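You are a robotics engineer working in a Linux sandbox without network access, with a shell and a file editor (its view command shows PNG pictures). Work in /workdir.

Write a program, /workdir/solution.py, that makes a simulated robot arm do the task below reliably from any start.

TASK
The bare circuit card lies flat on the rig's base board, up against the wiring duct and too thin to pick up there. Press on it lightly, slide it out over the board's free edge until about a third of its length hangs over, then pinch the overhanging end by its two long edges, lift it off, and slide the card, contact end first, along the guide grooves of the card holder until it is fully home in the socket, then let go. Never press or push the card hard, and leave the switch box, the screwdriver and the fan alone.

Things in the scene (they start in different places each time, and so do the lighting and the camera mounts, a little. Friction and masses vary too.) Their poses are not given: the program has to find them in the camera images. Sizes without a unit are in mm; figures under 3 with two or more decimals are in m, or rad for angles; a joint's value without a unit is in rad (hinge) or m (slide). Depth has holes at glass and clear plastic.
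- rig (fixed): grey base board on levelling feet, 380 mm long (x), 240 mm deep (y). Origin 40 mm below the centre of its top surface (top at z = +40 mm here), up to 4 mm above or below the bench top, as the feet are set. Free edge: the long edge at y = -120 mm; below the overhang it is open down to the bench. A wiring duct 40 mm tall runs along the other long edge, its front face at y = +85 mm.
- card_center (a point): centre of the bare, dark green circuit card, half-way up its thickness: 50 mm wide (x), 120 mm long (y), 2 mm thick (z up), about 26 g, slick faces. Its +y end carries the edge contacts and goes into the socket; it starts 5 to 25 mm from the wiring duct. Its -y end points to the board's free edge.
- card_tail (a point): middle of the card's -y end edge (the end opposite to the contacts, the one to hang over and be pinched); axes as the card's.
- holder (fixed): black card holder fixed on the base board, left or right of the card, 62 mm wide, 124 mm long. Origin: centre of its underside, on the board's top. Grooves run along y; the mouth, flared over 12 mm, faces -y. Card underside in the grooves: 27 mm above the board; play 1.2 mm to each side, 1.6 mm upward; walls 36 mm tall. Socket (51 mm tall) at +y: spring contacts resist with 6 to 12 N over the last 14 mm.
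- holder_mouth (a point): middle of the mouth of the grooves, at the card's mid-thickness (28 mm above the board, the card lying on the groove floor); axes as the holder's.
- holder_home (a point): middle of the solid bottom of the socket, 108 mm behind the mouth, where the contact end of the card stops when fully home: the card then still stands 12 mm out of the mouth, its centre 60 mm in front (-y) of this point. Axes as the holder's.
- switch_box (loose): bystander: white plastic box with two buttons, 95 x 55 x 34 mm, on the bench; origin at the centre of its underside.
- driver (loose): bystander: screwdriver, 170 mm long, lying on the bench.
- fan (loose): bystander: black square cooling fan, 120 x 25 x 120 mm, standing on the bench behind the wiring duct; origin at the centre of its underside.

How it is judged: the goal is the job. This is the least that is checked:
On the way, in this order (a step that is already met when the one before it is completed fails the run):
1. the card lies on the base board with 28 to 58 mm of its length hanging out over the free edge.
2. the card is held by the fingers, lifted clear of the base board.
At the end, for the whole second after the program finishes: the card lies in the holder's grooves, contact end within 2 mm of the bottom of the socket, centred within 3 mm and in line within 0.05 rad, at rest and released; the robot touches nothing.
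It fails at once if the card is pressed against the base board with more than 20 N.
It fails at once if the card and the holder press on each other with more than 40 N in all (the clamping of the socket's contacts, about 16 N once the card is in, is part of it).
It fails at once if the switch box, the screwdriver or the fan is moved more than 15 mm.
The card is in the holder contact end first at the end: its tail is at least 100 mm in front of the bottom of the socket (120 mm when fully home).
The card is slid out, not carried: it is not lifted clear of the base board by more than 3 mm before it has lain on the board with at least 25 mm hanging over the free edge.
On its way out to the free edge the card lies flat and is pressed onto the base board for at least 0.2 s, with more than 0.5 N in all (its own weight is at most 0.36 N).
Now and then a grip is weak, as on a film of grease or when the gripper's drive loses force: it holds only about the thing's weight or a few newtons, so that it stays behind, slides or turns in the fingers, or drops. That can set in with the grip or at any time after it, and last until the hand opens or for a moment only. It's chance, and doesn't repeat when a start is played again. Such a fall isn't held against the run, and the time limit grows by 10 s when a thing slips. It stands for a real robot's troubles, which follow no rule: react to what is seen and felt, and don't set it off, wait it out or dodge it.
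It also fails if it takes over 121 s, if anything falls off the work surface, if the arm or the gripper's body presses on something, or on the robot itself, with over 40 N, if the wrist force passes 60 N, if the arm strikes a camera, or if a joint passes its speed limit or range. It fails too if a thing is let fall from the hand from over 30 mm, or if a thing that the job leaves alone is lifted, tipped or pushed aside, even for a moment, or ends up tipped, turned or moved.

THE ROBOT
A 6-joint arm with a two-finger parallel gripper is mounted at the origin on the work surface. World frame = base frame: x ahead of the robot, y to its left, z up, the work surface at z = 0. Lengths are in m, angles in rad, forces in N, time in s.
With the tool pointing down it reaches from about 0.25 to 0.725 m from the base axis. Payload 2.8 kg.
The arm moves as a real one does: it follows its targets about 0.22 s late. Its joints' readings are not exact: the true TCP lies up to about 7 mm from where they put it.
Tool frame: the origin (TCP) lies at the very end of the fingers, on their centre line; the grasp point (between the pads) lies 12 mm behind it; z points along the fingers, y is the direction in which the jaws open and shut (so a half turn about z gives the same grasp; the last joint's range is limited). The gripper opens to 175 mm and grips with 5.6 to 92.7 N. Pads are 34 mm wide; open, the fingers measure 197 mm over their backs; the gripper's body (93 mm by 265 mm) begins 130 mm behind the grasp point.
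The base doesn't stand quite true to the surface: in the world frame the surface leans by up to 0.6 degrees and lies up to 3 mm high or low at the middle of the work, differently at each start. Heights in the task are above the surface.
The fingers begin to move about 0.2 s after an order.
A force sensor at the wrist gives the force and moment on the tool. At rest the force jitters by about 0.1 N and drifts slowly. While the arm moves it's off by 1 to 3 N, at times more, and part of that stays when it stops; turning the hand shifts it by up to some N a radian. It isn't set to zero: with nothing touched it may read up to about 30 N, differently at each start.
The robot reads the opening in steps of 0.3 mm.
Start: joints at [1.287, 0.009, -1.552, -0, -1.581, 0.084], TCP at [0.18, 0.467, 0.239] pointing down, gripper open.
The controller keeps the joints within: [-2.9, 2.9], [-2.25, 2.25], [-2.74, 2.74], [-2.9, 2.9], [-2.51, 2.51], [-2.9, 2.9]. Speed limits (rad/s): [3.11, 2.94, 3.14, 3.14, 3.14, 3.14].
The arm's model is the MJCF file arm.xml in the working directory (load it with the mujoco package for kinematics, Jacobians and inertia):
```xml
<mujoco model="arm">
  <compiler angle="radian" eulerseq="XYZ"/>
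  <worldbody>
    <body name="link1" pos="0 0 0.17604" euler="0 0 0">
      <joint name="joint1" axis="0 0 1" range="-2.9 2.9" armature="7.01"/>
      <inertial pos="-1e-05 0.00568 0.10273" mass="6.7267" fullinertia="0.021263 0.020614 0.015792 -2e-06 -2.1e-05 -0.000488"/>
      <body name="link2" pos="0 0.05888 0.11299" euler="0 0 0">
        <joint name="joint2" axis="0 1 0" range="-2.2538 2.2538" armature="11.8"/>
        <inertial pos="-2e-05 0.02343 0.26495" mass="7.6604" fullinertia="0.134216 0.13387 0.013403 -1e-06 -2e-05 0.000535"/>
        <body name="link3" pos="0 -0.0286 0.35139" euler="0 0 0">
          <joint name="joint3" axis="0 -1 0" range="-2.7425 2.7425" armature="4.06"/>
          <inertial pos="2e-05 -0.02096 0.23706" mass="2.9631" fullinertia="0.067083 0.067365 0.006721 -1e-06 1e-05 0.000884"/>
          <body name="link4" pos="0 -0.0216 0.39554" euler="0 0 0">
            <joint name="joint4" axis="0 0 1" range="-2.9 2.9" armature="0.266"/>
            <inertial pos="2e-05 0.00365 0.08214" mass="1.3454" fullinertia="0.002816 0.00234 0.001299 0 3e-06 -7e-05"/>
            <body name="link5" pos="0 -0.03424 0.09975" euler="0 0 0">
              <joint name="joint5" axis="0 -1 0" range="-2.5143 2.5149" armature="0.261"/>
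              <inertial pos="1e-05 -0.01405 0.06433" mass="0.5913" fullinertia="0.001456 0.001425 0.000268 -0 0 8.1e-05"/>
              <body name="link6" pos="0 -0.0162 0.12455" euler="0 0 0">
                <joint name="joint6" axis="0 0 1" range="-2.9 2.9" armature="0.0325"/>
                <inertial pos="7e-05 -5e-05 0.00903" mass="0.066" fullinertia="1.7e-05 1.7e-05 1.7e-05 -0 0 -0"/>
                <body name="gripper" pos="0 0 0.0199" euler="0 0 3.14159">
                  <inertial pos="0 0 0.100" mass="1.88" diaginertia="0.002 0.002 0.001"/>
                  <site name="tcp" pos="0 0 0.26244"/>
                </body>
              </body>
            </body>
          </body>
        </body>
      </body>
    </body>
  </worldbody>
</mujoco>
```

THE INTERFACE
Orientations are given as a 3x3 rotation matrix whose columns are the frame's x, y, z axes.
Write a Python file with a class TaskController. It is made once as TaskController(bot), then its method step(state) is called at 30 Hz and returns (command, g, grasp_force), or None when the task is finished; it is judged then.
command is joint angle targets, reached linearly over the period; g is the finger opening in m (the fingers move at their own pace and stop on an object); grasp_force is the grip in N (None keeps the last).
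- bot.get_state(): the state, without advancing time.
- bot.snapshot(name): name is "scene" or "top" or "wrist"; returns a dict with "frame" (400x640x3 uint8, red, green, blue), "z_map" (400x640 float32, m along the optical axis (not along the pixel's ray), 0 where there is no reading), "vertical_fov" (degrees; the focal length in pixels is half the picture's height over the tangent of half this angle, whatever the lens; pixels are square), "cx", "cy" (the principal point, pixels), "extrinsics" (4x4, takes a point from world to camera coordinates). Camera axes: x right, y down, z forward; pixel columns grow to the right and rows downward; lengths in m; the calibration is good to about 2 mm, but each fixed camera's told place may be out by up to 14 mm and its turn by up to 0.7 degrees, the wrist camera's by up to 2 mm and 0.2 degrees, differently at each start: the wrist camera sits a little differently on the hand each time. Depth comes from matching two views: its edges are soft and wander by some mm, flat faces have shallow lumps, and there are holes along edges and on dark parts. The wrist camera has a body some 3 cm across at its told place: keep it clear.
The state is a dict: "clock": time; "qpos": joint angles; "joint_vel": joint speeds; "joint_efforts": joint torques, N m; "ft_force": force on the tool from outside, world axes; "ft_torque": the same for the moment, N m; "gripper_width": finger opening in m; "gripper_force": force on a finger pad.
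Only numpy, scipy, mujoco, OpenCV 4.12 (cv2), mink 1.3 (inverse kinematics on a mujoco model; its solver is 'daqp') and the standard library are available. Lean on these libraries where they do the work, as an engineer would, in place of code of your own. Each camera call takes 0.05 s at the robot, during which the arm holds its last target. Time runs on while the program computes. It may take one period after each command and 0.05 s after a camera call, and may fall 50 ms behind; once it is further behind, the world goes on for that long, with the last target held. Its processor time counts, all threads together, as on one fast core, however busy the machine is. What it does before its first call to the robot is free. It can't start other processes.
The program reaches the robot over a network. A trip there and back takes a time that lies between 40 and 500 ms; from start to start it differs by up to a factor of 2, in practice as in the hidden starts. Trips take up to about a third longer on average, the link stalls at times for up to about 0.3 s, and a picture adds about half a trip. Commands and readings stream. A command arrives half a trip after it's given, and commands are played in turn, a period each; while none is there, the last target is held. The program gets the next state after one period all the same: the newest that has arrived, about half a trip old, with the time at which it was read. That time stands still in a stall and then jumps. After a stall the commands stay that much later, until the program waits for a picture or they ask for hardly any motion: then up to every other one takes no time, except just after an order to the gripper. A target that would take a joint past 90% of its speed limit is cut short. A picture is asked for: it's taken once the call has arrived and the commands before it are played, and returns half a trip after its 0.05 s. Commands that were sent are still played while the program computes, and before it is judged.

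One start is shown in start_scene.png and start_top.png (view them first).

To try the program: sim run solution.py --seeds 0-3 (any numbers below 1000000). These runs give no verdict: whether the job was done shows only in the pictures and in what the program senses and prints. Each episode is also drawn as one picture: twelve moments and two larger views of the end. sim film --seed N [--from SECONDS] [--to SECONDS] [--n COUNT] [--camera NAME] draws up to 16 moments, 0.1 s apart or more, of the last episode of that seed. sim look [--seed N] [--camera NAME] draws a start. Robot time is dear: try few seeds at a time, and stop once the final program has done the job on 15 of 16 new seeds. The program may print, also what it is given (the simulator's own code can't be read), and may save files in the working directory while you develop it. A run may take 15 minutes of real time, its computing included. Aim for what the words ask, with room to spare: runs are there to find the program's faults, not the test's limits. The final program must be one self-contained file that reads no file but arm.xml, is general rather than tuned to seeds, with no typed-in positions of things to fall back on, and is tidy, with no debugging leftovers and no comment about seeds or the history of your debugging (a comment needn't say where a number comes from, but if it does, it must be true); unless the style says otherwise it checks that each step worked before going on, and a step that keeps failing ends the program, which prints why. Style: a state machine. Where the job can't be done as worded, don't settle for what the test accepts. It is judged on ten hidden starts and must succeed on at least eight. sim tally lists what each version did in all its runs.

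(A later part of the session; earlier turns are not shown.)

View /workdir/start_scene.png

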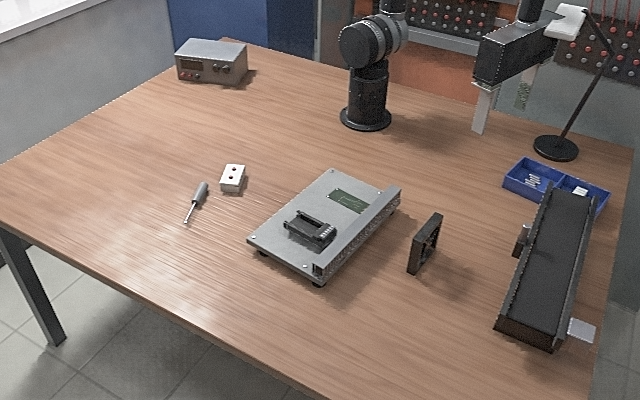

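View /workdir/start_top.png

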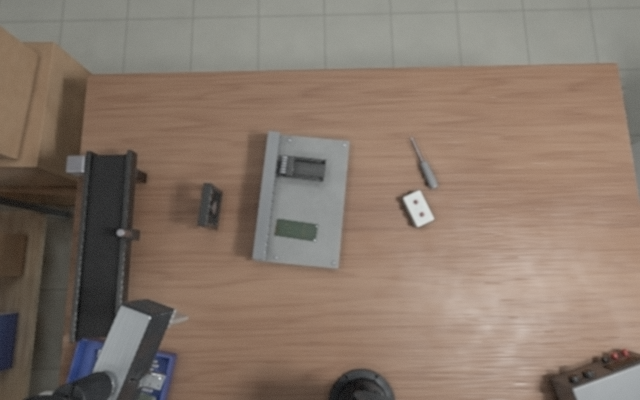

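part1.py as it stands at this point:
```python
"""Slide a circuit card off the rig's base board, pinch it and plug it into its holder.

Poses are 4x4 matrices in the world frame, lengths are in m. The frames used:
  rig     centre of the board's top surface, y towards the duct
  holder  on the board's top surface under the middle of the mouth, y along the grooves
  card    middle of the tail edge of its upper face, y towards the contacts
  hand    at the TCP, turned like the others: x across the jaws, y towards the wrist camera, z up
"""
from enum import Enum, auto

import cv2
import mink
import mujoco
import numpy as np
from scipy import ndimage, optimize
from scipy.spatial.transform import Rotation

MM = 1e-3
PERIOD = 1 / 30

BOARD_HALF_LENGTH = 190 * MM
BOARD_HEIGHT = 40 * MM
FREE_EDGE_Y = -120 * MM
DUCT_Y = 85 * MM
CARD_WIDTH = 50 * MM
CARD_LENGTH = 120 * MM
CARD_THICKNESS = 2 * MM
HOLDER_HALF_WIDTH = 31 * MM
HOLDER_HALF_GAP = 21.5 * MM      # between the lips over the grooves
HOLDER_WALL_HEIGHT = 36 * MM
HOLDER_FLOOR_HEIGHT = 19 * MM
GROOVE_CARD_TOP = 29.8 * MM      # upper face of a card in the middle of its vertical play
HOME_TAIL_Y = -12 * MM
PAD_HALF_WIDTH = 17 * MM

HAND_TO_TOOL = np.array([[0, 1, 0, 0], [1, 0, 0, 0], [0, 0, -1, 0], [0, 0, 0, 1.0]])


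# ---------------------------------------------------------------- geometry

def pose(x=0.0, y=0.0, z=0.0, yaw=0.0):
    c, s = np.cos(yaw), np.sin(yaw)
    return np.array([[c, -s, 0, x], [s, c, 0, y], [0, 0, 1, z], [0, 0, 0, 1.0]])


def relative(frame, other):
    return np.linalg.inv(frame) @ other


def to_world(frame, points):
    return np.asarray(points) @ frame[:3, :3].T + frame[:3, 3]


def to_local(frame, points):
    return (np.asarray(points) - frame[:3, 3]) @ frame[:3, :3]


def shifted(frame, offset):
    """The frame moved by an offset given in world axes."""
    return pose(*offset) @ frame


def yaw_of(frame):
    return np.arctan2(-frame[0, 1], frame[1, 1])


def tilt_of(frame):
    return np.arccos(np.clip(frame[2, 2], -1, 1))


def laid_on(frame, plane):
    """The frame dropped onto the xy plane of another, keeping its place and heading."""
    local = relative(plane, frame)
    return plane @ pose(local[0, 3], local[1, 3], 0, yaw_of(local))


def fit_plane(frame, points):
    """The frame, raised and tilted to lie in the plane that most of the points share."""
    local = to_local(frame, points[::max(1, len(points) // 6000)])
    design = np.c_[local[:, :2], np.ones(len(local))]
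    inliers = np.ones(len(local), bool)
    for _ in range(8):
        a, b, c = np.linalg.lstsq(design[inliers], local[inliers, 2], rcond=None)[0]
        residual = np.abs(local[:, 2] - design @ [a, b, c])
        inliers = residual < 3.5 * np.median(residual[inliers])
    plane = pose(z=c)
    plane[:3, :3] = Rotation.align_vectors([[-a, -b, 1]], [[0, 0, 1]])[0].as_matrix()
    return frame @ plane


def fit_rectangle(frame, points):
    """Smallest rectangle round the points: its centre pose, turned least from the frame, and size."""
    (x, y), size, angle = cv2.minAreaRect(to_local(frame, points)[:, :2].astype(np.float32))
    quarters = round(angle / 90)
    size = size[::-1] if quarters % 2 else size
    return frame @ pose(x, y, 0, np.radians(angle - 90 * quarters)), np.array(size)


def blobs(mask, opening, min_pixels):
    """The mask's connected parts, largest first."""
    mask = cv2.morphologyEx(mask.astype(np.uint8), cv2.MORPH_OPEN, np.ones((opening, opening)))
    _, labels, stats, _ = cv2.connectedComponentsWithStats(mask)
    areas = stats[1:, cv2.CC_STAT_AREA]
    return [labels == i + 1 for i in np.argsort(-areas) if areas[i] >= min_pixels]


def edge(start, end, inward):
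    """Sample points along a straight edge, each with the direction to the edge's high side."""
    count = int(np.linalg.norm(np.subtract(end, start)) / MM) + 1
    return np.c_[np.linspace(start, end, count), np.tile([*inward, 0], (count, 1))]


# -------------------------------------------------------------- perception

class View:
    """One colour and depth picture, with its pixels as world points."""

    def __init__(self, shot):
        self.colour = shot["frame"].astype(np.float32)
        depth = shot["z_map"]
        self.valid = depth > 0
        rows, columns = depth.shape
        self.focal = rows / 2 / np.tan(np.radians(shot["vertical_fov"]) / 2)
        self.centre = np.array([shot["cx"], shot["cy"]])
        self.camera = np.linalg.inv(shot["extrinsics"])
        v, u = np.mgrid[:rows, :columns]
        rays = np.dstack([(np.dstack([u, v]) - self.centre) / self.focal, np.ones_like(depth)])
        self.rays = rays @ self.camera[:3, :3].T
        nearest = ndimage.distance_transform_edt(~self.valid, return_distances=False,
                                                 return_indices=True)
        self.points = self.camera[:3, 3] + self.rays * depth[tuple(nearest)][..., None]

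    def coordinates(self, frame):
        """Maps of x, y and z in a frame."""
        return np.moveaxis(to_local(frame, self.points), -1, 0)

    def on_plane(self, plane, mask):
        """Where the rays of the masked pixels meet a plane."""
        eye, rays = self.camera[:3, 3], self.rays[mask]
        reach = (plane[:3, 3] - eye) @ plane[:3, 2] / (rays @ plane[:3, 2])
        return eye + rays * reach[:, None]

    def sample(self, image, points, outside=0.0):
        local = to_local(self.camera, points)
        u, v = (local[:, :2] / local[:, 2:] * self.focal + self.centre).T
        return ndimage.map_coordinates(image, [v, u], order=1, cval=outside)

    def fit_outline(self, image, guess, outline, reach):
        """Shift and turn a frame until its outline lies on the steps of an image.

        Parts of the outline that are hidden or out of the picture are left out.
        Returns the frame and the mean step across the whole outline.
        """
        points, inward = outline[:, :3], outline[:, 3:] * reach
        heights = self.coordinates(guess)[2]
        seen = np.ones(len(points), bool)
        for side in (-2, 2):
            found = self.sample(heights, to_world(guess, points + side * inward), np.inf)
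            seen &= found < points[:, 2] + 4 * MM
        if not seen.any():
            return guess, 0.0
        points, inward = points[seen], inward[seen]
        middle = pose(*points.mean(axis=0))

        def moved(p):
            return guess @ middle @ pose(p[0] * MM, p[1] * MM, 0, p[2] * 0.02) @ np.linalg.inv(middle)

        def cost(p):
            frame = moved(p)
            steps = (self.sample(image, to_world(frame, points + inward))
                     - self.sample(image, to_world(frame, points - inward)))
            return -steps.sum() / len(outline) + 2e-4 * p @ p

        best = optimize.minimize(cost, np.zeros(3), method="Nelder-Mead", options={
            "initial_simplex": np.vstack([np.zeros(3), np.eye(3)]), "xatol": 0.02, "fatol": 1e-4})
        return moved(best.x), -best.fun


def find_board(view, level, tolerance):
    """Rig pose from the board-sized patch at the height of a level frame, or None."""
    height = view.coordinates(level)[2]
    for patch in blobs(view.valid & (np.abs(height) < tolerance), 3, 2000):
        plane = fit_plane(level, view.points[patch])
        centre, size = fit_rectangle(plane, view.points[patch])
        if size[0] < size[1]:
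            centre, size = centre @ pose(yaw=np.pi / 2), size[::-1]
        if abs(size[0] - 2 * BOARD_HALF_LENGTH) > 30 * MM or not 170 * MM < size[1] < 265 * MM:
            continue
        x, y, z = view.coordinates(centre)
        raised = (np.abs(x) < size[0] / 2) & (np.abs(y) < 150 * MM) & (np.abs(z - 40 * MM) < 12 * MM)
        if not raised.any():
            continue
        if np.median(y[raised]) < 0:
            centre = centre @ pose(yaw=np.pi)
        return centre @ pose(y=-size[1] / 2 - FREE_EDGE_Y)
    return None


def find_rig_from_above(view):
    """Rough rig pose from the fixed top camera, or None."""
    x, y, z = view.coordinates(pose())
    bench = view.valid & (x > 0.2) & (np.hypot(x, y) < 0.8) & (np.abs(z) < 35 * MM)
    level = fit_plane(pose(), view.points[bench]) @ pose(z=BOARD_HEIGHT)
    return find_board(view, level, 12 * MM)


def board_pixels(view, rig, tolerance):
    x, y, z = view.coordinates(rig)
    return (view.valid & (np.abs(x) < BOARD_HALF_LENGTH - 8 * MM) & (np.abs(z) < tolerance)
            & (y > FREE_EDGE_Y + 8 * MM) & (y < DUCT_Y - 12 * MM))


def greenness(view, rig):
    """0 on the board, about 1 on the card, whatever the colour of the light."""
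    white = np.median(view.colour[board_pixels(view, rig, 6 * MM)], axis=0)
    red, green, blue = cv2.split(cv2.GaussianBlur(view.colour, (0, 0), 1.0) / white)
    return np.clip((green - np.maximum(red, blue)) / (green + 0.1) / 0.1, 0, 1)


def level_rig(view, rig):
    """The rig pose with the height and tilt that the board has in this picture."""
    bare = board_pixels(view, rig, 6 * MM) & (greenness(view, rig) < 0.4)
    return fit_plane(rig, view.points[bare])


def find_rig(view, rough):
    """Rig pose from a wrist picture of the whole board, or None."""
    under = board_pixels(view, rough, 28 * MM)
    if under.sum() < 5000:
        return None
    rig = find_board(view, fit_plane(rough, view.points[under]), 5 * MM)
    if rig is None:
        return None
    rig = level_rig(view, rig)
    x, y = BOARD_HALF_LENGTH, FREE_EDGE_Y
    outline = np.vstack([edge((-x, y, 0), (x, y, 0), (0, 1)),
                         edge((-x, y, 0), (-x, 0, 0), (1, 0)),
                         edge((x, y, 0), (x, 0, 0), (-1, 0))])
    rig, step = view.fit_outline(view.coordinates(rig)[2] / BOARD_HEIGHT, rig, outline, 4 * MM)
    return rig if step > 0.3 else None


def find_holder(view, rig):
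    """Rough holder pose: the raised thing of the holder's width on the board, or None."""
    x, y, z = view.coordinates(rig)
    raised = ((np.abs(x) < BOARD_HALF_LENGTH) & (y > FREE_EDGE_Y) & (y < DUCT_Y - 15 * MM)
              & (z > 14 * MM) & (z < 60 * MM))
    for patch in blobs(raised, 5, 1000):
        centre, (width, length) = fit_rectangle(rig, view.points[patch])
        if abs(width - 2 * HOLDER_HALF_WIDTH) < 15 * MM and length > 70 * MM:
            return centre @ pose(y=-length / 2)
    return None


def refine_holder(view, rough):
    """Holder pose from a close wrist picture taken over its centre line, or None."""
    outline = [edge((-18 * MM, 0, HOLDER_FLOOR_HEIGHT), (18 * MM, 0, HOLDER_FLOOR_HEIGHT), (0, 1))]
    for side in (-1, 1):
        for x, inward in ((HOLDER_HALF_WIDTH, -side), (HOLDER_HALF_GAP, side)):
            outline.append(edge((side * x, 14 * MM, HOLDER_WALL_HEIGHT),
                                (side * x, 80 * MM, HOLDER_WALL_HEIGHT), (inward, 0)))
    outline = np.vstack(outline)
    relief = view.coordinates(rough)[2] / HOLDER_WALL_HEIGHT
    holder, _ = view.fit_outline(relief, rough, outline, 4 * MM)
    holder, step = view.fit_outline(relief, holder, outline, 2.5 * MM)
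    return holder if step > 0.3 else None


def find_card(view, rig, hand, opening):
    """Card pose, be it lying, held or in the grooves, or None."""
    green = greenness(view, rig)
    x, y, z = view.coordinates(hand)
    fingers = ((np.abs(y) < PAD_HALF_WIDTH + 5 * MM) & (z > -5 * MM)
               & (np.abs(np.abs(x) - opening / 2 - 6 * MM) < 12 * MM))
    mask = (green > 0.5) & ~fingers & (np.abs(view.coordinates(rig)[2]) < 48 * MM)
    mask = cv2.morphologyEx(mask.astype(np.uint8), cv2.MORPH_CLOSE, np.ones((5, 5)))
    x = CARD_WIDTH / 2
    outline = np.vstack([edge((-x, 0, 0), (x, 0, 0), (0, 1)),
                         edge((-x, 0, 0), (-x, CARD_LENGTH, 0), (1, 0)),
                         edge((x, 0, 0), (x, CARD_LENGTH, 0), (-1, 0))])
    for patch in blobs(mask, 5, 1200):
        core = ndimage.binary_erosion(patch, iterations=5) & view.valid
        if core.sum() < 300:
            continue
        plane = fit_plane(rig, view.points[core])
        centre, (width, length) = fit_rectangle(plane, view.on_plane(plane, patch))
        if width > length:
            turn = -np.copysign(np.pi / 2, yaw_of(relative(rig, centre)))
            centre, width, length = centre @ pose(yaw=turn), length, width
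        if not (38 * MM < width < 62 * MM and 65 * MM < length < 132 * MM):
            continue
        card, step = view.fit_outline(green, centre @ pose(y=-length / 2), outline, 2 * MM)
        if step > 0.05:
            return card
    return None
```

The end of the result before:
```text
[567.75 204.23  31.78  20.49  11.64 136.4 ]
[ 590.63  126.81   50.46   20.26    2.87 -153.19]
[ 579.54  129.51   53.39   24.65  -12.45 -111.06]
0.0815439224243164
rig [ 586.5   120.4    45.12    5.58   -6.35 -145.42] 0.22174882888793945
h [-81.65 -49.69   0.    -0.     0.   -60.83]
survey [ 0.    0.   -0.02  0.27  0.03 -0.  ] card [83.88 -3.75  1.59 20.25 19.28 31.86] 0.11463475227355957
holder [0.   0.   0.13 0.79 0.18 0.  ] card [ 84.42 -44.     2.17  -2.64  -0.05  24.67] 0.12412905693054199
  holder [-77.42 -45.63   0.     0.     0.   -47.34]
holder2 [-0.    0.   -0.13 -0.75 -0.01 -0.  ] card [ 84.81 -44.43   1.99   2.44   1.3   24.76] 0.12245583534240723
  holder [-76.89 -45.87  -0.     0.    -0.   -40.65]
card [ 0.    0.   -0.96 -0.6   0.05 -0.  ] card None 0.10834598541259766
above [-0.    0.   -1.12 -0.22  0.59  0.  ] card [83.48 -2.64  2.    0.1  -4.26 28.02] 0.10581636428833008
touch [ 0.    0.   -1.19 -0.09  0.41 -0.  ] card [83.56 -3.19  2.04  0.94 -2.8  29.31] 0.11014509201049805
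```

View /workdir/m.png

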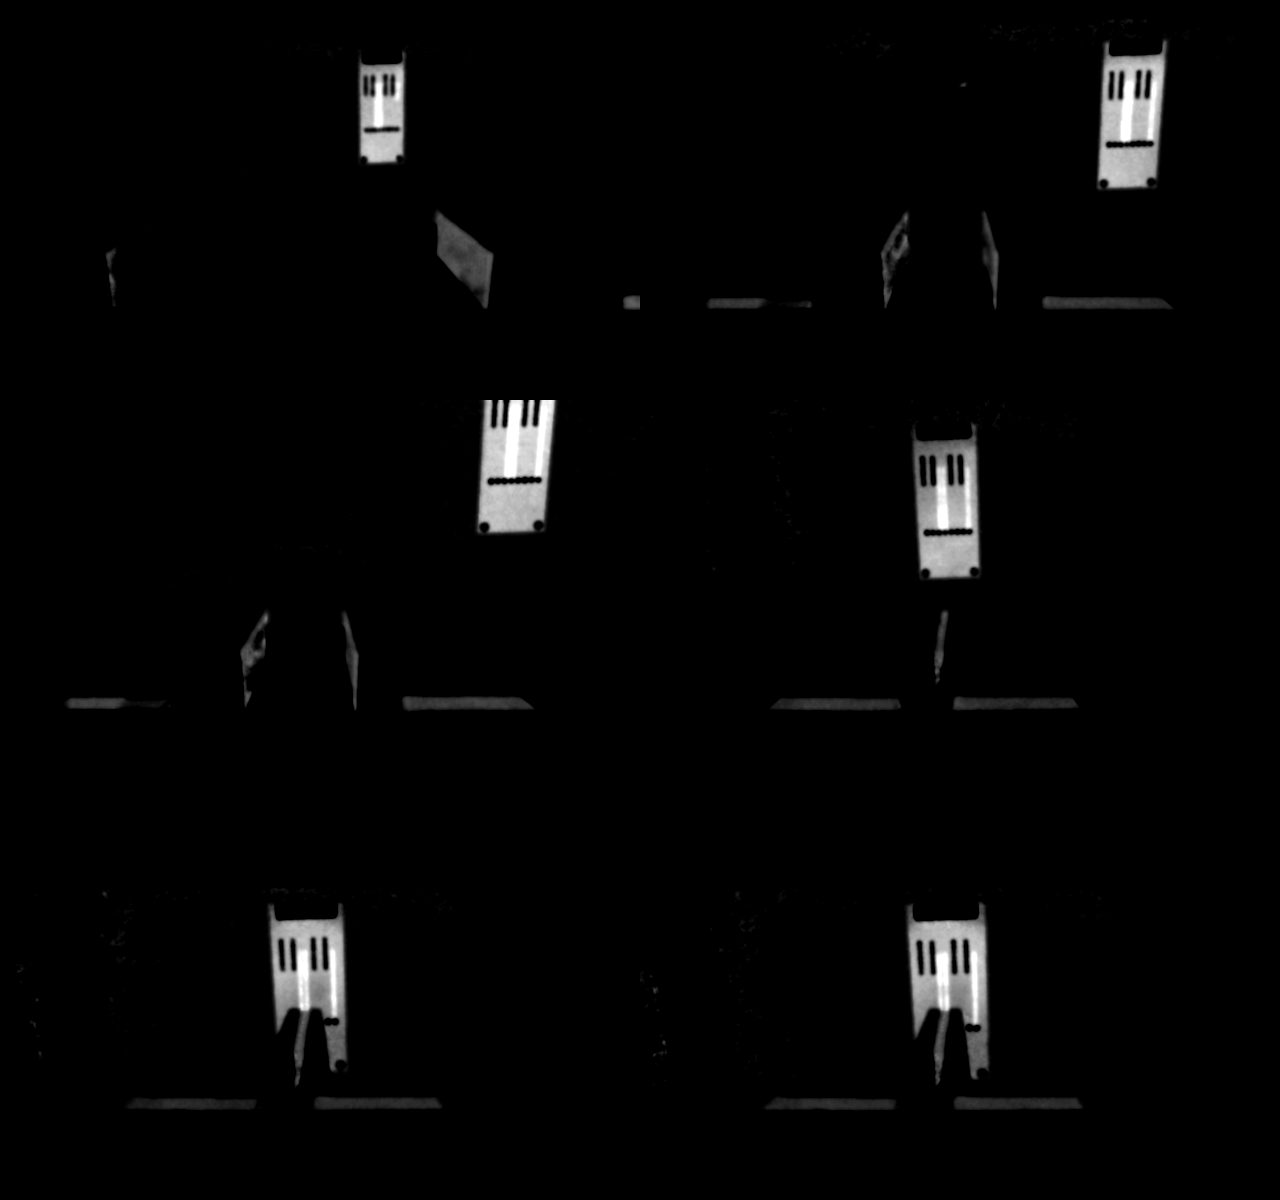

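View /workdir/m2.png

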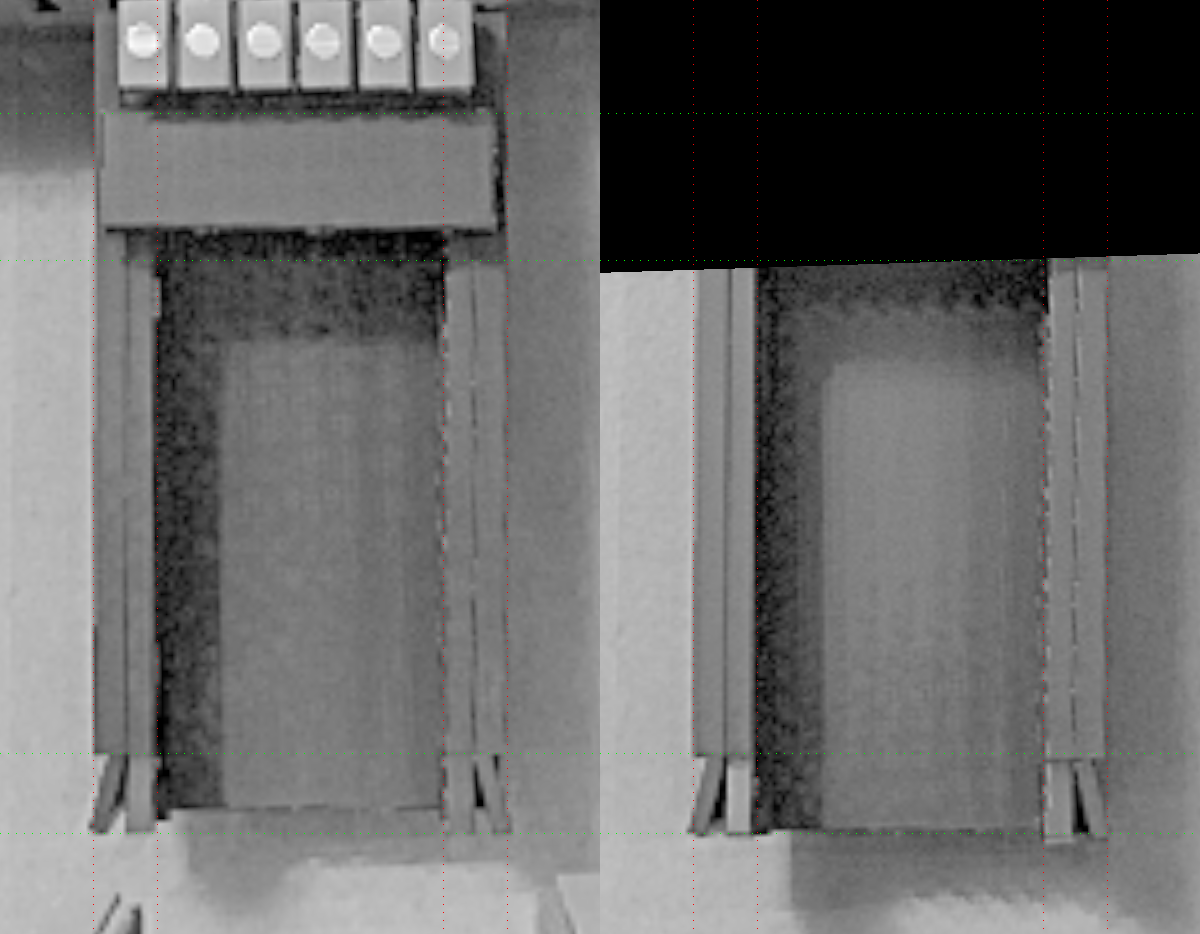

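```bash
cd /workdir; python - <<'E'
s=open('part1.py').read()
s=s.replace("return np.clip((green - np.maximum(red, blue)) / (green + 0.1) / 0.1, 0, 1)","return np.clip((green - 0.65 * red - 0.35 * blue) / (green + 0.1) / 0.1, 0, 1)")
s=s.replace("cv2.MORPH_CLOSE, np.ones((5, 5)))","cv2.MORPH_CLOSE, np.ones((9, 9)))")
s=s.replace("""    holder, step = view.fit_outline(relief, holder, outline, 2.5 * MM)
    return holder if step > 0.3 else None
""","""    holder, step = view.fit_outline(relief, holder, outline, 2.5 * MM)
    if step < 0.3:
        return None
    darkness = -np.log(cv2.GaussianBlur(view.colour.mean(axis=2), (0, 0), 0.6) + 10)
    outer = np.abs(outline[:, 0]) > HOLDER_HALF_GAP + MM
    sharp, _ = view.fit_outline(darkness, holder, outline[outer], 0.7 * MM)
    change = relative(holder, sharp)
    if abs(change[0, 3]) < 1.5 * MM and abs(yaw_of(change)) < 0.025:
        return holder @ pose(x=change[0, 3], yaw=yaw_of(change))
    return holder
""")
s=s.replace("""        for side in (-2, 2):
            found = self.sample(heights, to_world(guess, points + side * inward), np.inf)
            seen &= found < points[:, 2] + 4 * MM""","""        for side in (-1, 1):
            beside = to_world(guess, points + side * (inward + 2 * MM * outline[:, 3:]))
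            seen &= self.sample(heights, beside, np.inf) < points[:, 2] + 4 * MM""")
open('part1.py','w').write(s)
E
OMP_NUM_THREADS=1 python t1.py
cat > part2.py <<'E'


# ----------------------------------------------------------------- the arm

class Kinematics:
    def __init__(self):
        model = mujoco.MjModel.from_xml_path("arm.xml")
        self.measured = mink.Configuration(model)
        self.commanded = mink.Configuration(model)
        self.task = mink.FrameTask("tcp", "site", position_cost=1.0, orientation_cost=0.3)
        self.limits = [mink.ConfigurationLimit(model)]

    def hand(self, joints):
        self.measured.update(joints)
        return self.measured.get_transform_frame_to_world("tcp", "site").as_matrix() @ HAND_TO_TOOL

    def joints(self, hand, start):
        self.commanded.update(start)
        self.task.set_target(mink.SE3.from_matrix(hand @ HAND_TO_TOOL))
        for _ in range(3):
            velocity = mink.solve_ik(self.commanded, [self.task], PERIOD, "daqp",
                                     damping=1e-6, limits=self.limits)
            self.commanded.integrate_inplace(velocity, PERIOD)
        return self.commanded.q


class Arm:
    """Motions of the hand. Each is a generator that yields once per control period."""

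    def __init__(self, state):
        self.kinematics = Kinematics()
        self.joints = np.array(state["qpos"])
        self.target = self.kinematics.hand(self.joints)
        self.opening = state["gripper_width"]
        self.grip = GRIP_FORCE
        self.forces = deque(maxlen=8)
        self.force_zero = np.array(state["ft_force"])
        self.sense(state)

    def sense(self, state):
        self.clock = state["clock"]
        self.hand = self.kinematics.hand(state["qpos"])
        self.width = state["gripper_width"]
        self.forces.append(np.array(state["ft_force"]))
        self.force = np.mean(list(self.forces)[-2:], axis=0) - self.force_zero

    def command(self):
        self.joints = self.kinematics.joints(self.target, self.joints)
        return self.joints, self.opening, self.grip

    @property
    def lead(self):
        """How far the target is ahead of the hand. In contact the servo acts as a spring on it."""
        return self.target[:3, 3] - self.hand[:3, 3]

    def wait(self, seconds):
        for _ in range(round(seconds / PERIOD)):
            yield

    def settle(self, tolerance=0.5 * MM, timeout=1.5):
        for _ in range(round(timeout / PERIOD)):
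            yield
            if np.linalg.norm(self.lead) < tolerance:
                return

    def zero_force(self):
        yield from self.wait(self.forces.maxlen * PERIOD)
        self.force_zero = np.mean(self.forces, axis=0)
        yield

    def move(self, goal, speed=0.12, stop=None):
        """Smooth straight move at a mean speed. Returns False if the stop condition ended it."""
        start = self.target
        travel = goal[:3, 3] - start[:3, 3]
        turn = Rotation.from_matrix(goal[:3, :3] @ start[:3, :3].T).as_rotvec()
        distance = np.linalg.norm(travel)
        duration = max(distance / speed, 2.8 * np.sqrt(distance), np.linalg.norm(turn) / 0.5, 0.3)
        for t in np.linspace(0, 1, round(duration / PERIOD) + 1)[1:]:
            share = t ** 3 * (10 - 15 * t + 6 * t * t)
            self.target = pose(*(start[:3, 3] + share * travel))
            self.target[:3, :3] = Rotation.from_rotvec(share * turn).as_matrix() @ start[:3, :3]
            yield
            if stop and stop():
                return False
        return True

    def creep(self, direction, distance, speed, max_lead, stop):
        """Straight move that never lets the target run more than max_lead ahead of the hand,
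        which bounds the force on an obstacle however late the readings are.
        Returns False if the stop condition ended it or the hand got stuck."""
        goal = self.target[:3, 3] @ direction + distance
        for _ in range(round((3 * distance / speed + 3) / PERIOD)):
            left = goal - self.target[:3, 3] @ direction
            step = np.clip(min(left, max_lead - self.lead @ direction), 0, speed * PERIOD)
            self.target = shifted(self.target, step * direction)
            yield
            if stop():
                return False
            if goal - self.hand[:3, 3] @ direction < 1.5 * MM:
                return True
        return False

    def set_fingers(self, opening):
        self.opening = opening
        yield from self.fingers_done()

    def fingers_done(self):
        """Wait until the fingers have reached their opening, or have moved and come to a stop."""
        first, widths = self.width, deque(maxlen=12)
        for _ in range(round(3.0 / PERIOD)):
            widths.append(self.width)
            stopped = (len(widths) == widths.maxlen and np.ptp(widths) < 0.5 * MM
                       and abs(self.width - first) > 2 * MM)
            if stopped or abs(self.width - self.opening) < 1.5 * MM:
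                return
            yield


# ---------------------------------------------------------------- the task

class State(Enum):
    LOCATE_RIG = auto()
    SURVEY = auto()
    MEASURE_HOLDER = auto()
    FIND_CARD = auto()
    SLIDE_OUT = auto()
    PINCH = auto()
    LIFT = auto()
    ALIGN = auto()
    INSERT = auto()
    RELEASE = auto()
    PUSH_HOME = auto()
    PUT_DOWN = auto()
    WITHDRAW = auto()
    DONE = auto()


class StepFailed(Exception):
    """The job can't go on; the message says why."""


class TaskController:
    MAX_VISITS = 5

    def __init__(self, bot):
        self.bot = bot
        self.arm = Arm(bot.get_state())
        self.rig = self.holder = self.card = None
        self.pinch_x = 0.0
        self.was_lifted = False
        self.trouble = ""
        self.handlers = {
            State.LOCATE_RIG: self.locate_rig,
            State.SURVEY: self.survey,
            State.MEASURE_HOLDER: self.measure_holder,
            State.FIND_CARD: self.find_card,
            State.SLIDE_OUT: self.slide_out,
            State.PINCH: self.pinch,
            State.LIFT: self.lift,
            State.ALIGN: self.align,
            State.INSERT: self.insert,
            State.RELEASE: self.release,
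            State.PUSH_HOME: self.push_home,
            State.PUT_DOWN: self.put_down,
            State.WITHDRAW: self.withdraw,
        }
        self.machine = self.run()

    def step(self, state):
        self.arm.sense(state)
        try:
            next(self.machine)
        except StopIteration:
            return None
        except StepFailed as failure:
            self.report(f"giving up: {failure}")
            return None
        return self.arm.command()

    def run(self):
        """Each state's handler moves the arm, checks the result and returns the next state."""
        state, visits = State.LOCATE_RIG, Counter()
        while state is not State.DONE:
            visits[state] += 1
            if visits[state] > self.MAX_VISITS:
                raise StepFailed(f"{state.name} was tried {self.MAX_VISITS} times; {self.trouble}")
            self.report(state.name)
            state = yield from self.handlers[state]()
        self.report("done")

    def report(self, message):
        print(f"{self.arm.clock:6.1f} s  {message}")

    def recover(self, state, trouble):
        self.trouble = trouble
        self.report(trouble)
        return state

    # Sensing

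    def picture(self):
        yield from self.arm.settle()
        view = View(self.bot.snapshot("wrist"))
        self.arm.sense(self.bot.get_state())
        return view

    def look(self):
        """Take a wrist picture; level the rig and the holder to it and find the card in it."""
        view = yield from self.picture()
        self.rig = level_rig(view, self.rig)
        self.holder = laid_on(self.holder, self.rig)
        self.card = find_card(view, self.rig, self.arm.hand, self.arm.width)
        return view

    def overhang(self):
        return FREE_EDGE_Y - relative(self.rig, self.card)[1, 3]

    def card_lies_on_board(self):
        local = relative(self.rig, self.card)
        return abs(local[2, 3] - CARD_THICKNESS) < 3 * MM and tilt_of(local) < 0.06

    def card_in_grooves(self):
        tip = to_world(relative(self.holder, self.card), [0, CARD_LENGTH, 0])
        return (tip[1] > 10 * MM and abs(tip[0]) < 3.5 * MM
                and abs(tip[2] - GROOVE_CARD_TOP) < 3.5 * MM)

    def card_lost(self):
        return self.arm.width < CARD_WIDTH - 5 * MM

    def card_held_well(self):
        """The card is seen between the fingers, about as it was pinched."""
        if self.card is None or self.card_lost():
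            return False
        local = relative(self.arm.hand, self.card)
        return (tilt_of(local) < 0.05 and abs(yaw_of(local)) < 0.06
                and abs(local[1, 3] + PINCH_FROM_TAIL) < 8 * MM
                and abs(local[2, 3] - PINCH_DEPTH) < 5 * MM)

    def hand_for(self, card):
        """The hand pose that brings the held card to a pose."""
        return card @ relative(self.card, self.arm.hand)

    def rise(self, height):
        below = height - relative(self.rig, self.arm.target)[2, 3]
        if below > 0:
            yield from self.arm.move(shifted(self.arm.target, below * self.rig[:3, 2]))

    # States

    def locate_rig(self):
        self.rig = find_rig_from_above(View(self.bot.snapshot("top")))
        yield
        if self.rig is None:
            return self.recover(State.LOCATE_RIG, "the top camera does not show the rig")
        return State.SURVEY

    def survey(self):
        yield from self.arm.move(self.rig @ SURVEY_POSE, speed=0.22)
        view = yield from self.picture()
        rig = find_rig(view, self.rig)
        if rig is None:
            return self.recover(State.LOCATE_RIG, "the wrist camera does not show the board")
        self.rig, self.holder = rig, find_holder(view, rig)
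        if self.holder is None:
            return self.recover(State.SURVEY, "the holder is not seen on the board")
        return State.MEASURE_HOLDER

    def measure_holder(self):
        self.arm.opening = 0.0
        yield from self.arm.move(self.holder @ pose(-CAMERA_SIDE_OFFSET, -45 * MM, CLEAR_HEIGHT))
        view = yield from self.look()
        holder = refine_holder(view, self.holder)
        if holder is None:
            return self.recover(State.SURVEY, "the holder's walls are not seen clearly")
        self.holder = holder
        if self.card is None or not self.card_lies_on_board():
            return State.FIND_CARD
        return self.next_for_lying_card()

    def find_card(self):
        """With nothing in the hand, look for the card and choose what to do with it."""
        yield from self.rise(CLEAR_HEIGHT)
        viewpoints = [self.rig @ SURVEY_POSE @ pose(y=-25 * MM)]
        if self.card is not None:
            x, y = relative(self.rig, self.card)[:2, 3]
            viewpoints.insert(0, self.rig @ pose(x, y - 25 * MM, CLEAR_HEIGHT))
        for viewpoint in viewpoints:
            yield from self.arm.move(viewpoint)
            yield from self.look()
            if self.card is not None:
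                break
        else:
            return self.recover(State.FIND_CARD, "the card is not seen")
        if self.card_in_grooves():
            return State.PUSH_HOME
        if not self.card_lies_on_board():
            return self.recover(State.FIND_CARD, "the card does not lie flat on the board")
        return self.next_for_lying_card()

    def next_for_lying_card(self):
        overhang = self.overhang()
        self.report(f"the card hangs {overhang / MM:.0f} mm over the free edge")
        if overhang > OVERHANG - 6 * MM:
            return State.PINCH
        return State.SLIDE_OUT

    def slide_out(self):
        """Touch down on the card with shut fingers and drag it out under a light, regulated force.

        A joint that reverses in contact sticks for some mm of travel, which upsets the force. So
        the hand keeps moving towards, or away from, the robot's base from before it touches down.
        """
        arm, up, along = self.arm, self.rig[:3, 2], -self.rig[:3, 1]
        distance = OVERHANG - self.overhang()
        press = laid_on(self.card, self.rig) @ pose(y=PRESS_FROM_TAIL, z=CARD_THICKNESS)

        def radial(point):
            outward = point * [1, 1, 0]
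            outward -= (outward @ up) * up
            return outward / np.linalg.norm(outward)

        sense = np.copysign(1, radial(press[:3, 3] + along * distance / 2) @ along)
        landing = -up + 0.5 * sense * radial(press[:3, 3]) + 0.5 * along
        arm.opening = 0.0
        yield from arm.move(shifted(press, CLEAR_HEIGHT * up - 5 * MM * landing - 7 * MM * up))
        yield from arm.fingers_done()
        yield from arm.move(shifted(press, -10 * MM * landing))
        yield from arm.move(shifted(press, -5 * MM * landing))
        yield from arm.settle()
        yield from arm.zero_force()
        missed = yield from arm.creep(landing / np.linalg.norm(landing), 13 * MM, 2.2 * MM, 1.2 * MM,
                                      stop=lambda: arm.force @ up > 1.5)
        if missed or arm.force @ up < 1.5:
            return self.recover(State.FIND_CARD, "the fingers did not touch down on the card")

        end = arm.hand[:3, 3] @ along + distance
        speed = 0.0
        while (left := end - arm.target[:3, 3] @ along) > 0:
            pressing = arm.force @ up
            if pressing > MAX_PRESS_FORCE or abs(arm.force @ along) > MAX_PRESS_FORCE:
                return self.recover(State.FIND_CARD, "the force on the sliding card grew too high")
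            speed = min(speed + 20 * MM * PERIOD, SLIDE_SPEED, 3 * MM + 2 * left)
            side = sense * radial(arm.target[:3, 3])
            heading = along + max(0, 0.1 - along @ side) * side
            rising = PRESS_GAIN * (pressing - PRESS_FORCE)
            arm.target = shifted(arm.target, (speed * heading + rising * up) * PERIOD)
            yield
        yield from arm.move(shifted(arm.target, 12 * MM * up))
        self.card = shifted(self.card, distance * along)
        return State.FIND_CARD

    def pinch(self):
        arm = self.arm
        self.pinch_x = relative(self.rig, self.card)[0, 3]
        card = laid_on(self.card, self.rig) @ pose(z=CARD_THICKNESS)
        grasp = card @ pose(y=PINCH_FROM_TAIL, z=-PINCH_DEPTH)
        pad_corners = to_world(relative(self.rig, grasp),
                               [[x, PAD_HALF_WIDTH, 0] for x in (-48 * MM, 48 * MM)])
        too_close = max(0, pad_corners[:, 1].max() - FREE_EDGE_Y + 5 * MM)
        if too_close > 7 * MM:
            return self.recover(State.SLIDE_OUT, "too little room for the fingers at the free edge")
        grasp = grasp @ pose(y=-too_close)
        arm.opening, arm.grip = STRADDLE_OPENING, GRIP_FORCE
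        yield from arm.move(grasp @ pose(z=PINCH_DEPTH + 14 * MM))
        yield from arm.fingers_done()
        yield from arm.settle(1.5 * MM)
        yield from arm.zero_force()
        if not (yield from arm.move(grasp, speed=0.02, stop=lambda: arm.force[2] > 6)):
            return self.recover(State.FIND_CARD, "a finger met something on its way down")
        yield from arm.settle()
        yield from arm.set_fingers(CARD_WIDTH - 15 * MM)
        if abs(arm.width - CARD_WIDTH) > 4 * MM:
            yield from arm.set_fingers(STRADDLE_OPENING)
            return self.recover(State.FIND_CARD, "the fingers did not close on the card's edges")
        return State.LIFT

    def lift(self):
        height = GROOVE_CARD_TOP - CARD_THICKNESS
        yield from self.arm.move(self.arm.target @ pose(z=height), speed=0.035)
        yield from self.look()
        if not self.card_held_well():
            return self.recover(State.PUT_DOWN, "the card did not come up level in the fingers")
        return State.ALIGN

    def align(self):
        """Bring the contact end in front of the mouth and correct until a picture confirms it."""
        arm = self.arm
        before_mouth = pose(y=-CARD_LENGTH - MOUTH_GAP, z=GROOVE_CARD_TOP)
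        tip = to_local(self.holder, to_world(self.card, [0, CARD_LENGTH, 0]))
        if abs(tip[0]) > 10 * MM:
            clear = pose(x=relative(self.holder, self.card)[0, 3]) @ before_mouth
            clear[0, 3] = np.copysign(min(abs(clear[0, 3]), 75 * MM), clear[0, 3])
            in_hand = relative(self.card, arm.hand)
            for waypoint in (clear, before_mouth):
                yield from arm.move(self.holder @ waypoint @ in_hand, speed=0.08, stop=self.card_lost)
                if self.card_lost():
                    return self.recover(State.PUT_DOWN, "the card fell out of the fingers")
        for _ in range(5):
            yield from self.look()
            if not self.card_held_well():
                return self.recover(State.PUT_DOWN, "the card has slipped in the fingers")
            error = relative(self.holder @ before_mouth, self.card)
            tail_and_tip = to_world(error, [[0, 0, 0], [0, CARD_LENGTH, 0]])
            if np.abs(tail_and_tip[:, [0, 2]]).max() < 0.7 * MM:
                return State.INSERT
            yield from arm.move(self.hand_for(self.holder @ before_mouth))
            yield from arm.wait(0.4)
        return self.recover(State.PUT_DOWN, "the card does not stay in line with the grooves")

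    def insert(self):
        """Feed the card into the grooves until the pads are close to the mouth."""
        arm, forward = self.arm, self.holder[:3, 1]

        def blocked():
            return self.card_lost() or np.linalg.norm(arm.force) > 7

        yield from arm.zero_force()
        start = arm.target
        entered = yield from arm.creep(forward, MOUTH_GAP + 22 * MM, 10 * MM, 5 * MM, blocked)
        if entered:
            yield from self.look()
            entered = self.card is not None and self.card_in_grooves()
        if not entered:
            yield from arm.move(start, speed=0.03)
            return self.recover(State.ALIGN, "the card did not enter the grooves")
        room = -relative(self.holder, arm.target)[1, 3] - PAD_HALF_WIDTH - 7 * MM
        if not (yield from arm.creep(forward, room, 18 * MM, 12 * MM, blocked)):
            self.report("the card drags in the grooves")
            arm.target = shifted(arm.target, -(arm.lead @ forward) * forward)
        return State.RELEASE

    def release(self):
        """Open and back away behind the tail: the pads are wider than the part that stays out."""
        arm = self.arm
        yield from arm.set_fingers(STRADDLE_OPENING)
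        yield from arm.move(arm.target @ pose(y=-PINCH_FROM_TAIL - PAD_HALF_WIDTH - 12 * MM))
        yield from self.look()
        if self.card is None or not self.card_in_grooves():
            return self.recover(State.FIND_CARD, "the card did not stay in the grooves")
        return State.PUSH_HOME

    def push_home(self):
        """Push the tail with the shut fingers until the card stands still under more force than
        the socket's contacts can put up, then check how far it stands out."""
        arm, forward = self.arm, self.holder[:3, 1]
        _, tail_y, tail_z = relative(self.holder, self.card)[:3, 3]
        height = max(tail_z - PINCH_DEPTH, 4 * MM)

        def behind(y):
            return self.holder @ pose(y=y - PAD_HALF_WIDTH, z=height)

        start = behind(tail_y - 9 * MM)
        above = relative(start, arm.target)[2, 3]
        if above > 10 * MM:
            yield from arm.move(start @ pose(z=above))
        arm.opening = 0.0
        yield from arm.move(start)
        yield from arm.fingers_done()
        yield from arm.settle()
        yield from arm.zero_force()

        def resistance():
            return -arm.force @ forward

        free_travel = relative(start, behind(HOME_TAIL_Y - SOCKET_DEPTH - 3 * MM))[1, 3]
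        if free_travel > 2 * MM:
            yield from arm.creep(forward, free_travel, 14 * MM, 8 * MM, lambda: resistance() > 4)
        yield from self.seat(forward, resistance)
        yield from arm.move(shifted(arm.target, -(arm.lead @ forward + 12 * MM) * forward))

        yield from self.look()
        if self.card is None or not self.card_in_grooves():
            return self.recover(State.FIND_CARD, "the card is not seen in the grooves")
        short = HOME_TAIL_Y - relative(self.holder, self.card)[1, 3]
        self.report(f"the tail stands {(short - HOME_TAIL_Y) / MM:.1f} mm out of the mouth")
        if short > 1.8 * MM:
            return self.recover(State.PUSH_HOME, "the card is not fully home")
        return State.WITHDRAW

    def seat(self, forward, resistance):
        """Advance on a short lead, lengthened slowly whenever the hand has all but stopped."""
        arm, max_lead, places = self.arm, 4 * MM, deque(maxlen=15)
        for _ in range(round(15 / PERIOD)):
            places.append(arm.hand[:3, 3] @ forward)
            slow = len(places) == places.maxlen and places[-1] - places[0] < 0.5 * MM
            if resistance() > (SEAT_FORCE if slow else SEAT_FORCE + 3):
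                return
            if relative(self.holder, arm.hand)[1, 3] + PAD_HALF_WIDTH > HOME_TAIL_Y + 6 * MM:
                return
            if slow:
                max_lead += 1.0 * MM * PERIOD
            step = np.clip(max_lead - arm.lead @ forward, 0, 5 * MM * PERIOD)
            arm.target = shifted(arm.target, step * forward)
            yield

    def put_down(self):
        """After a slip, lay the card back on the free edge and let go, to pinch it afresh."""
        arm = self.arm
        if self.card is not None and not self.card_lost():
            tail_y = relative(arm.hand, self.card)[1, 3]
            place = self.rig @ pose(self.pinch_x, FREE_EDGE_Y - OVERHANG - tail_y)
            height = relative(self.rig, arm.target)[2, 3]
            if not self.card_lies_on_board():
                yield from arm.move(place @ pose(z=height), speed=0.06)
                yield from arm.move(place @ pose(z=CARD_THICKNESS - PINCH_DEPTH + MM), speed=0.03)
                yield from arm.settle()
            self.card = place @ pose(y=tail_y)
        yield from arm.set_fingers(STRADDLE_OPENING)
        return State.FIND_CARD

    def withdraw(self):
        yield from self.rise(CLEAR_HEIGHT)
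        yield from self.arm.settle(2 * MM)
        return State.DONE
E
python - <<'E'
s=open('/workdir/part1.py').read()
s=s.replace("from enum import","from collections import Counter, deque\nfrom enum import")
s=s.replace("PAD_HALF_WIDTH = 17 * MM\n","""SOCKET_DEPTH = 14 * MM
PAD_HALF_WIDTH = 17 * MM
CAMERA_SIDE_OFFSET = 10 * MM

CLEAR_HEIGHT = 62 * MM           # fingertips above everything on the board
PRESS_FROM_TAIL = 80 * MM
PRESS_FORCE = 4.0
MAX_PRESS_FORCE = 14.0
PRESS_GAIN = 0.09 * MM           # m/s for each newton of error
SLIDE_SPEED = 16 * MM
OVERHANG = 40 * MM
STRADDLE_OPENING = 70 * MM
PINCH_FROM_TAIL = 13 * MM        # to the middle of the pads
PINCH_DEPTH = 10 * MM            # of the fingertips below the card's upper face
GRIP_FORCE = 15.0
MOUTH_GAP = 5 * MM
SEAT_FORCE = 14.5
""")
s=s.replace("\n\n\n# ---------------------------------------------------------------- geometry","\nSURVEY_POSE = np.array([[1, 0, 0, 0], [0, 1, 0, -85 * MM], [0, 0, 1, 185 * MM], [0, 0, 0, 1.0]])\n\n\n# ---------------------------------------------------------------- geometry")
open('/workdir/solution.py','w').write(s+open('/workdir/part2.py').read())
E
cat > devtail.py <<'E'


import pickle, os
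_Base = TaskController
class _Bot:
    def __init__(s, bot, rec): s.b, s.rec = bot, rec
    def get_state(s): return s.b.get_state()
    def snapshot(s, n):
        a = s.b.snapshot(n); s.rec.append(dict(a, name=n)); return a
class TaskController(_Base):
    def __init__(s, bot):
        s.pics, s.log, s.msgs = [], [], []
        super().__init__(_Bot(bot, s.pics))
    def report(s, m):
        s.msgs.append((s.arm.clock, m)); super().report(m)
    def look(s):
        v = yield from super().look()
        s.pics[-1].update(hand=s.arm.hand, width=s.arm.width, rig=s.rig, holder=s.holder, card=s.card, clock=s.arm.clock)
        sh = lambda T: np.round(np.r_[T[:3,3]*1e3, Rotation.from_matrix(T[:3,:3]).as_rotvec()*1e3], 1).tolist()
        if s.card is None: print('      pic', len(s.pics)-1, 'no card')
        else: print('      pic', len(s.pics)-1, 'in holder', sh(relative(s.holder, s.card)), 'in hand', sh(relative(s.arm.hand, s.card)), 'w', round(s.arm.width*1e3,1))
        return v
    def step(s, st):
        try: r = super().step(st)
        except Exception:
            import traceback; traceback.print_exc(); r = None
        s.log.append((st, s.arm.target, s.arm.hand, s.arm.force, s.rig, s.holder))
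        if r is None or st['clock'] > 119.5:
            fn = f'd/r_{os.getpid()}.pk'; pickle.dump((s.pics, s.log, s.msgs), open(fn, 'wb')); print('saved', fn); return None
        return r
E
cat > run.sh <<'E'
cat solution.py devtail.py > dev.py; sim run dev.py --seeds $1
E
sh run.sh 0-1
```

```text
[567.75 204.23  31.78  20.49  11.64 136.4 ]
[ 590.63  126.81   50.46   20.26    2.87 -153.19]
[ 579.54  129.51   53.39   24.65  -12.45 -111.06]
0.05673933029174805
rig [ 586.58  120.4    45.09    5.46   -6.12 -145.22] 0.14414095878601074
h [-81.75 -49.69   0.     0.     0.   -61.  ]
survey [-0.   -0.   -0.01  0.22  0.03 -0.  ] card [ 84.8  -44.07   2.06  -0.22  13.32  26.23] 0.0846707820892334
holder [-0.   -0.    0.12  0.3  -0.02  0.  ] card [ 84.34 -44.21   2.11  -0.43   1.37  24.72] 0.08947968482971191
  holder [-77.32 -45.67   0.    -0.     0.   -45.62]
holder2 [-0.   -0.   -0.11 -0.8  -0.03 -0.  ] card [ 84.83 -44.73   2.05   1.47   0.93  24.97] 0.08654475212097168
  holder [-77.06 -45.85   0.     0.    -0.   -47.19]
card [-0.   -0.   -0.96 -0.52 -0.09  0.  ] card [ 84.99 -44.01   2.04  -0.52   1.64  26.01] 0.0878760814666748
above [-0.   -0.   -1.13 -0.03  0.08 -0.  ] card [ 84.49 -35.71   2.     0.63  -2.58  30.22] 0.09586811065673828
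touch [-0.   -0.   -1.16  0.07  0.31  0.  ] card [ 84.44 -35.94   1.94   1.77  -2.68  29.64] 0.09475827217102051
seed 0: ran (67.5 s, 0.67 s of it while the program computed)
  peaks (forces smoothed over 0.04 s; joint_speed as a share of its limit): {'wrist_N': 16.45, 'joint_speed': 0.32}
  printed:
       0.0 s  LOCATE_RIG
       0.4 s  SURVEY
       4.4 s  MEASURE_HOLDER
          pic 2 in holder [165.1, 16.1, 2.1, -0.7, 2.0, 93.4] in hand [175.1, 61.1, -59.6, -0.2, 2.0, 93.4] w 0.3
       7.0 s  the card hangs -76 mm over the free edge
       7.0 s  SLIDE_OUT
      24.7 s  FIND_CARD
          pic 3 in holder [167.0, -103.4, 2.0, -0.2, 1.4, 76.9] in hand [0.0, 28.0, -61.1, -3.3, 1.5, 29.1] w 0.3
      27.8 s  the card hangs 37 mm over the free edge
      27.8 s  PINCH
      32.4 s  LIFT
          pic 4 in holder [167.4, -102.8, 29.6, -0.1, -2.4, 84.5] in hand [0.5, -12.7, 9.7, 0.3, -2.6, 7.2] w 49.6
      34.4 s  ALIGN
          pic 5 in holder [-0.1, -125.3, 28.8, -0.5, -0.6, -3.0] in hand [0.4, -13.0, 9.8, 0.1, -2.8, 4.2] w 49.6
          pic 6 in holder [-0.0, -125.0, 29.7, -0.2, 1.0, -0.5] in hand [0.3, -13.0, 9.7, 0.3, -1.7, 3.7] w 49.6
      39.6 s  INSERT
          pic 7 in holder [-0.4, -97.9, 29.8, -0.8, 0.2, -9.4] in hand [-0.1, -12.9, 9.8, 0.5, -2.6, -5.1] w 49.6
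      48.2 s  RELEASE
          pic 8 in holder [0.1, -39.6, 29.0, 0.1, -2.2, -30.3] in hand [0.5, 26.4, 9.0, 2.1, -5.0, -26.4] w 70.1
      50.6 s  the card did not stay in the grooves
      50.6 s  FIND_CARD
          pic 9 in holder [0.7, -39.6, 29.0, 0.1, -2.1, 21.3] in hand [0.6, 25.1, -32.8, 0.2, -2.4, -26.5] w 70.1
      53.3 s  PUSH_HOME
          pic 10 in holder [0.8, -12.6, 29.0, -0.6, -1.2, -21.0] in hand [0.8, 25.1, 9.8, 0.2, -0.9, -21.0] w 0.3
      64.7 s  the tail stands 12.6 mm out of the mouth
      64.7 s  WITHDRAW
      65.8 s  done
    saved d/r_5102.pk
seed 1: ran (80.3 s, 1.01 s of it while the program computed)
  peaks (forces smoothed over 0.04 s; joint_speed as a share of its limit): {'wrist_N': 19.61, 'joint_speed': 0.39}
  printed:
       0.0 s  LOCATE_RIG
       0.4 s  SURVEY
       4.0 s  MEASURE_HOLDER
          pic 2 in holder [173.6, -5.2, 2.0, -0.4, 3.5, -19.8] in hand [183.6, 39.8, -59.0, -0.6, 3.3, -19.8] w 0.3
       6.5 s  the card hangs -60 mm over the free edge
       6.5 s  SLIDE_OUT
      21.8 s  FIND_CARD
          pic 3 in holder [170.2, -101.7, 2.0, -0.5, 1.1, 5.1] in hand [-2.2, 28.4, -61.7, -1.4, 1.4, -7.7] w 0.3
      24.6 s  the card hangs 37 mm over the free edge
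      24.6 s  PINCH
      28.8 s  LIFT
          pic 4 in holder [167.7, -101.4, 1.9, 1.2, -1.2, 9.5] in hand [-2.4, -12.6, -17.6, 0.9, -1.6, 4.7] w 34.9
      30.7 s  the card did not come up level in the fingers
      30.7 s  PUT_DOWN
      31.5 s  FIND_CARD
          pic 5 in holder [168.1, -101.5, 1.9, 0.5, -0.0, 11.4] in hand [0.4, 24.8, -60.3, 0.8, -0.2, -1.6] w 70.1
      33.6 s  the card hangs 37 mm over the free edge
      33.6 s  PINCH
      37.8 s  LIFT
          pic 6 in holder [166.9, -100.8, 29.8, -71.8, -5.7, 16.0] in hand [-1.2, -12.3, 10.2, -71.8, -5.2, 4.7] w 49.6
      39.8 s  the card did not come up level in the fingers
      39.8 s  PUT_DOWN
      42.2 s  FIND_CARD
          pic 7 in holder [167.2, -105.4, 1.9, -0.1, 0.3, 20.0] in hand [-0.9, 24.5, -60.3, -0.6, 0.3, 7.1] w 70.1
      44.6 s  the card hangs 40 mm over the free edge
      44.6 s  PINCH
      48.7 s  LIFT
          pic 8 in holder [165.7, -105.3, 29.7, -1.3, 0.7, 8.4] in hand [-1.5, -12.9, 10.1, -0.7, 0.7, -11.5] w 49.6
      50.6 s  ALIGN
          pic 9 in holder [-0.0, -125.1, 28.5, 0.7, -2.6, -1.4] in hand [-1.5, -12.9, 10.1, -0.2, -1.4, -12.9] w 49.6
          pic 10 in holder [0.5, -125.1, 30.4, 1.0, -1.3, 1.5] in hand [-1.3, -13.0, 10.1, 0.4, -1.6, -10.4] w 49.6
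          pic 11 in holder [0.2, -125.0, 29.9, -0.7, 0.8, 0.1] in hand [-1.4, -13.0, 10.2, -0.8, -0.7, -10.4] w 49.6
      56.5 s  INSERT
          pic 12 in holder [-0.0, -98.0, 29.7, -1.8, 1.1, 1.9] in hand [-1.3, -12.9, 10.2, -0.6, -0.5, -8.4] w 49.6
      64.6 s  RELEASE
          pic 13 in holder [0.6, -39.2, 29.0, 0.7, -1.3, 32.9] in hand [-0.8, 26.6, 9.6, 1.2, -3.0, 22.6] w 70.1
      67.2 s  PUSH_HOME
          pic 14 in holder [0.8, -12.3, 29.1, -0.5, -1.4, 16.3] in hand [0.7, 25.6, 10.2, -0.0, -1.2, 16.4] w 0.3
      77.6 s  the tail stands 12.3 mm out of the mouth
      77.6 s  WITHDRAW
      78.7 s  done
    saved d/r_5103.pk
seed 0 drawn, picture: /workdir/pics/film_7_0.png
seed 1 drawn, picture: /workdir/pics/film_7_1.png
2 run
```

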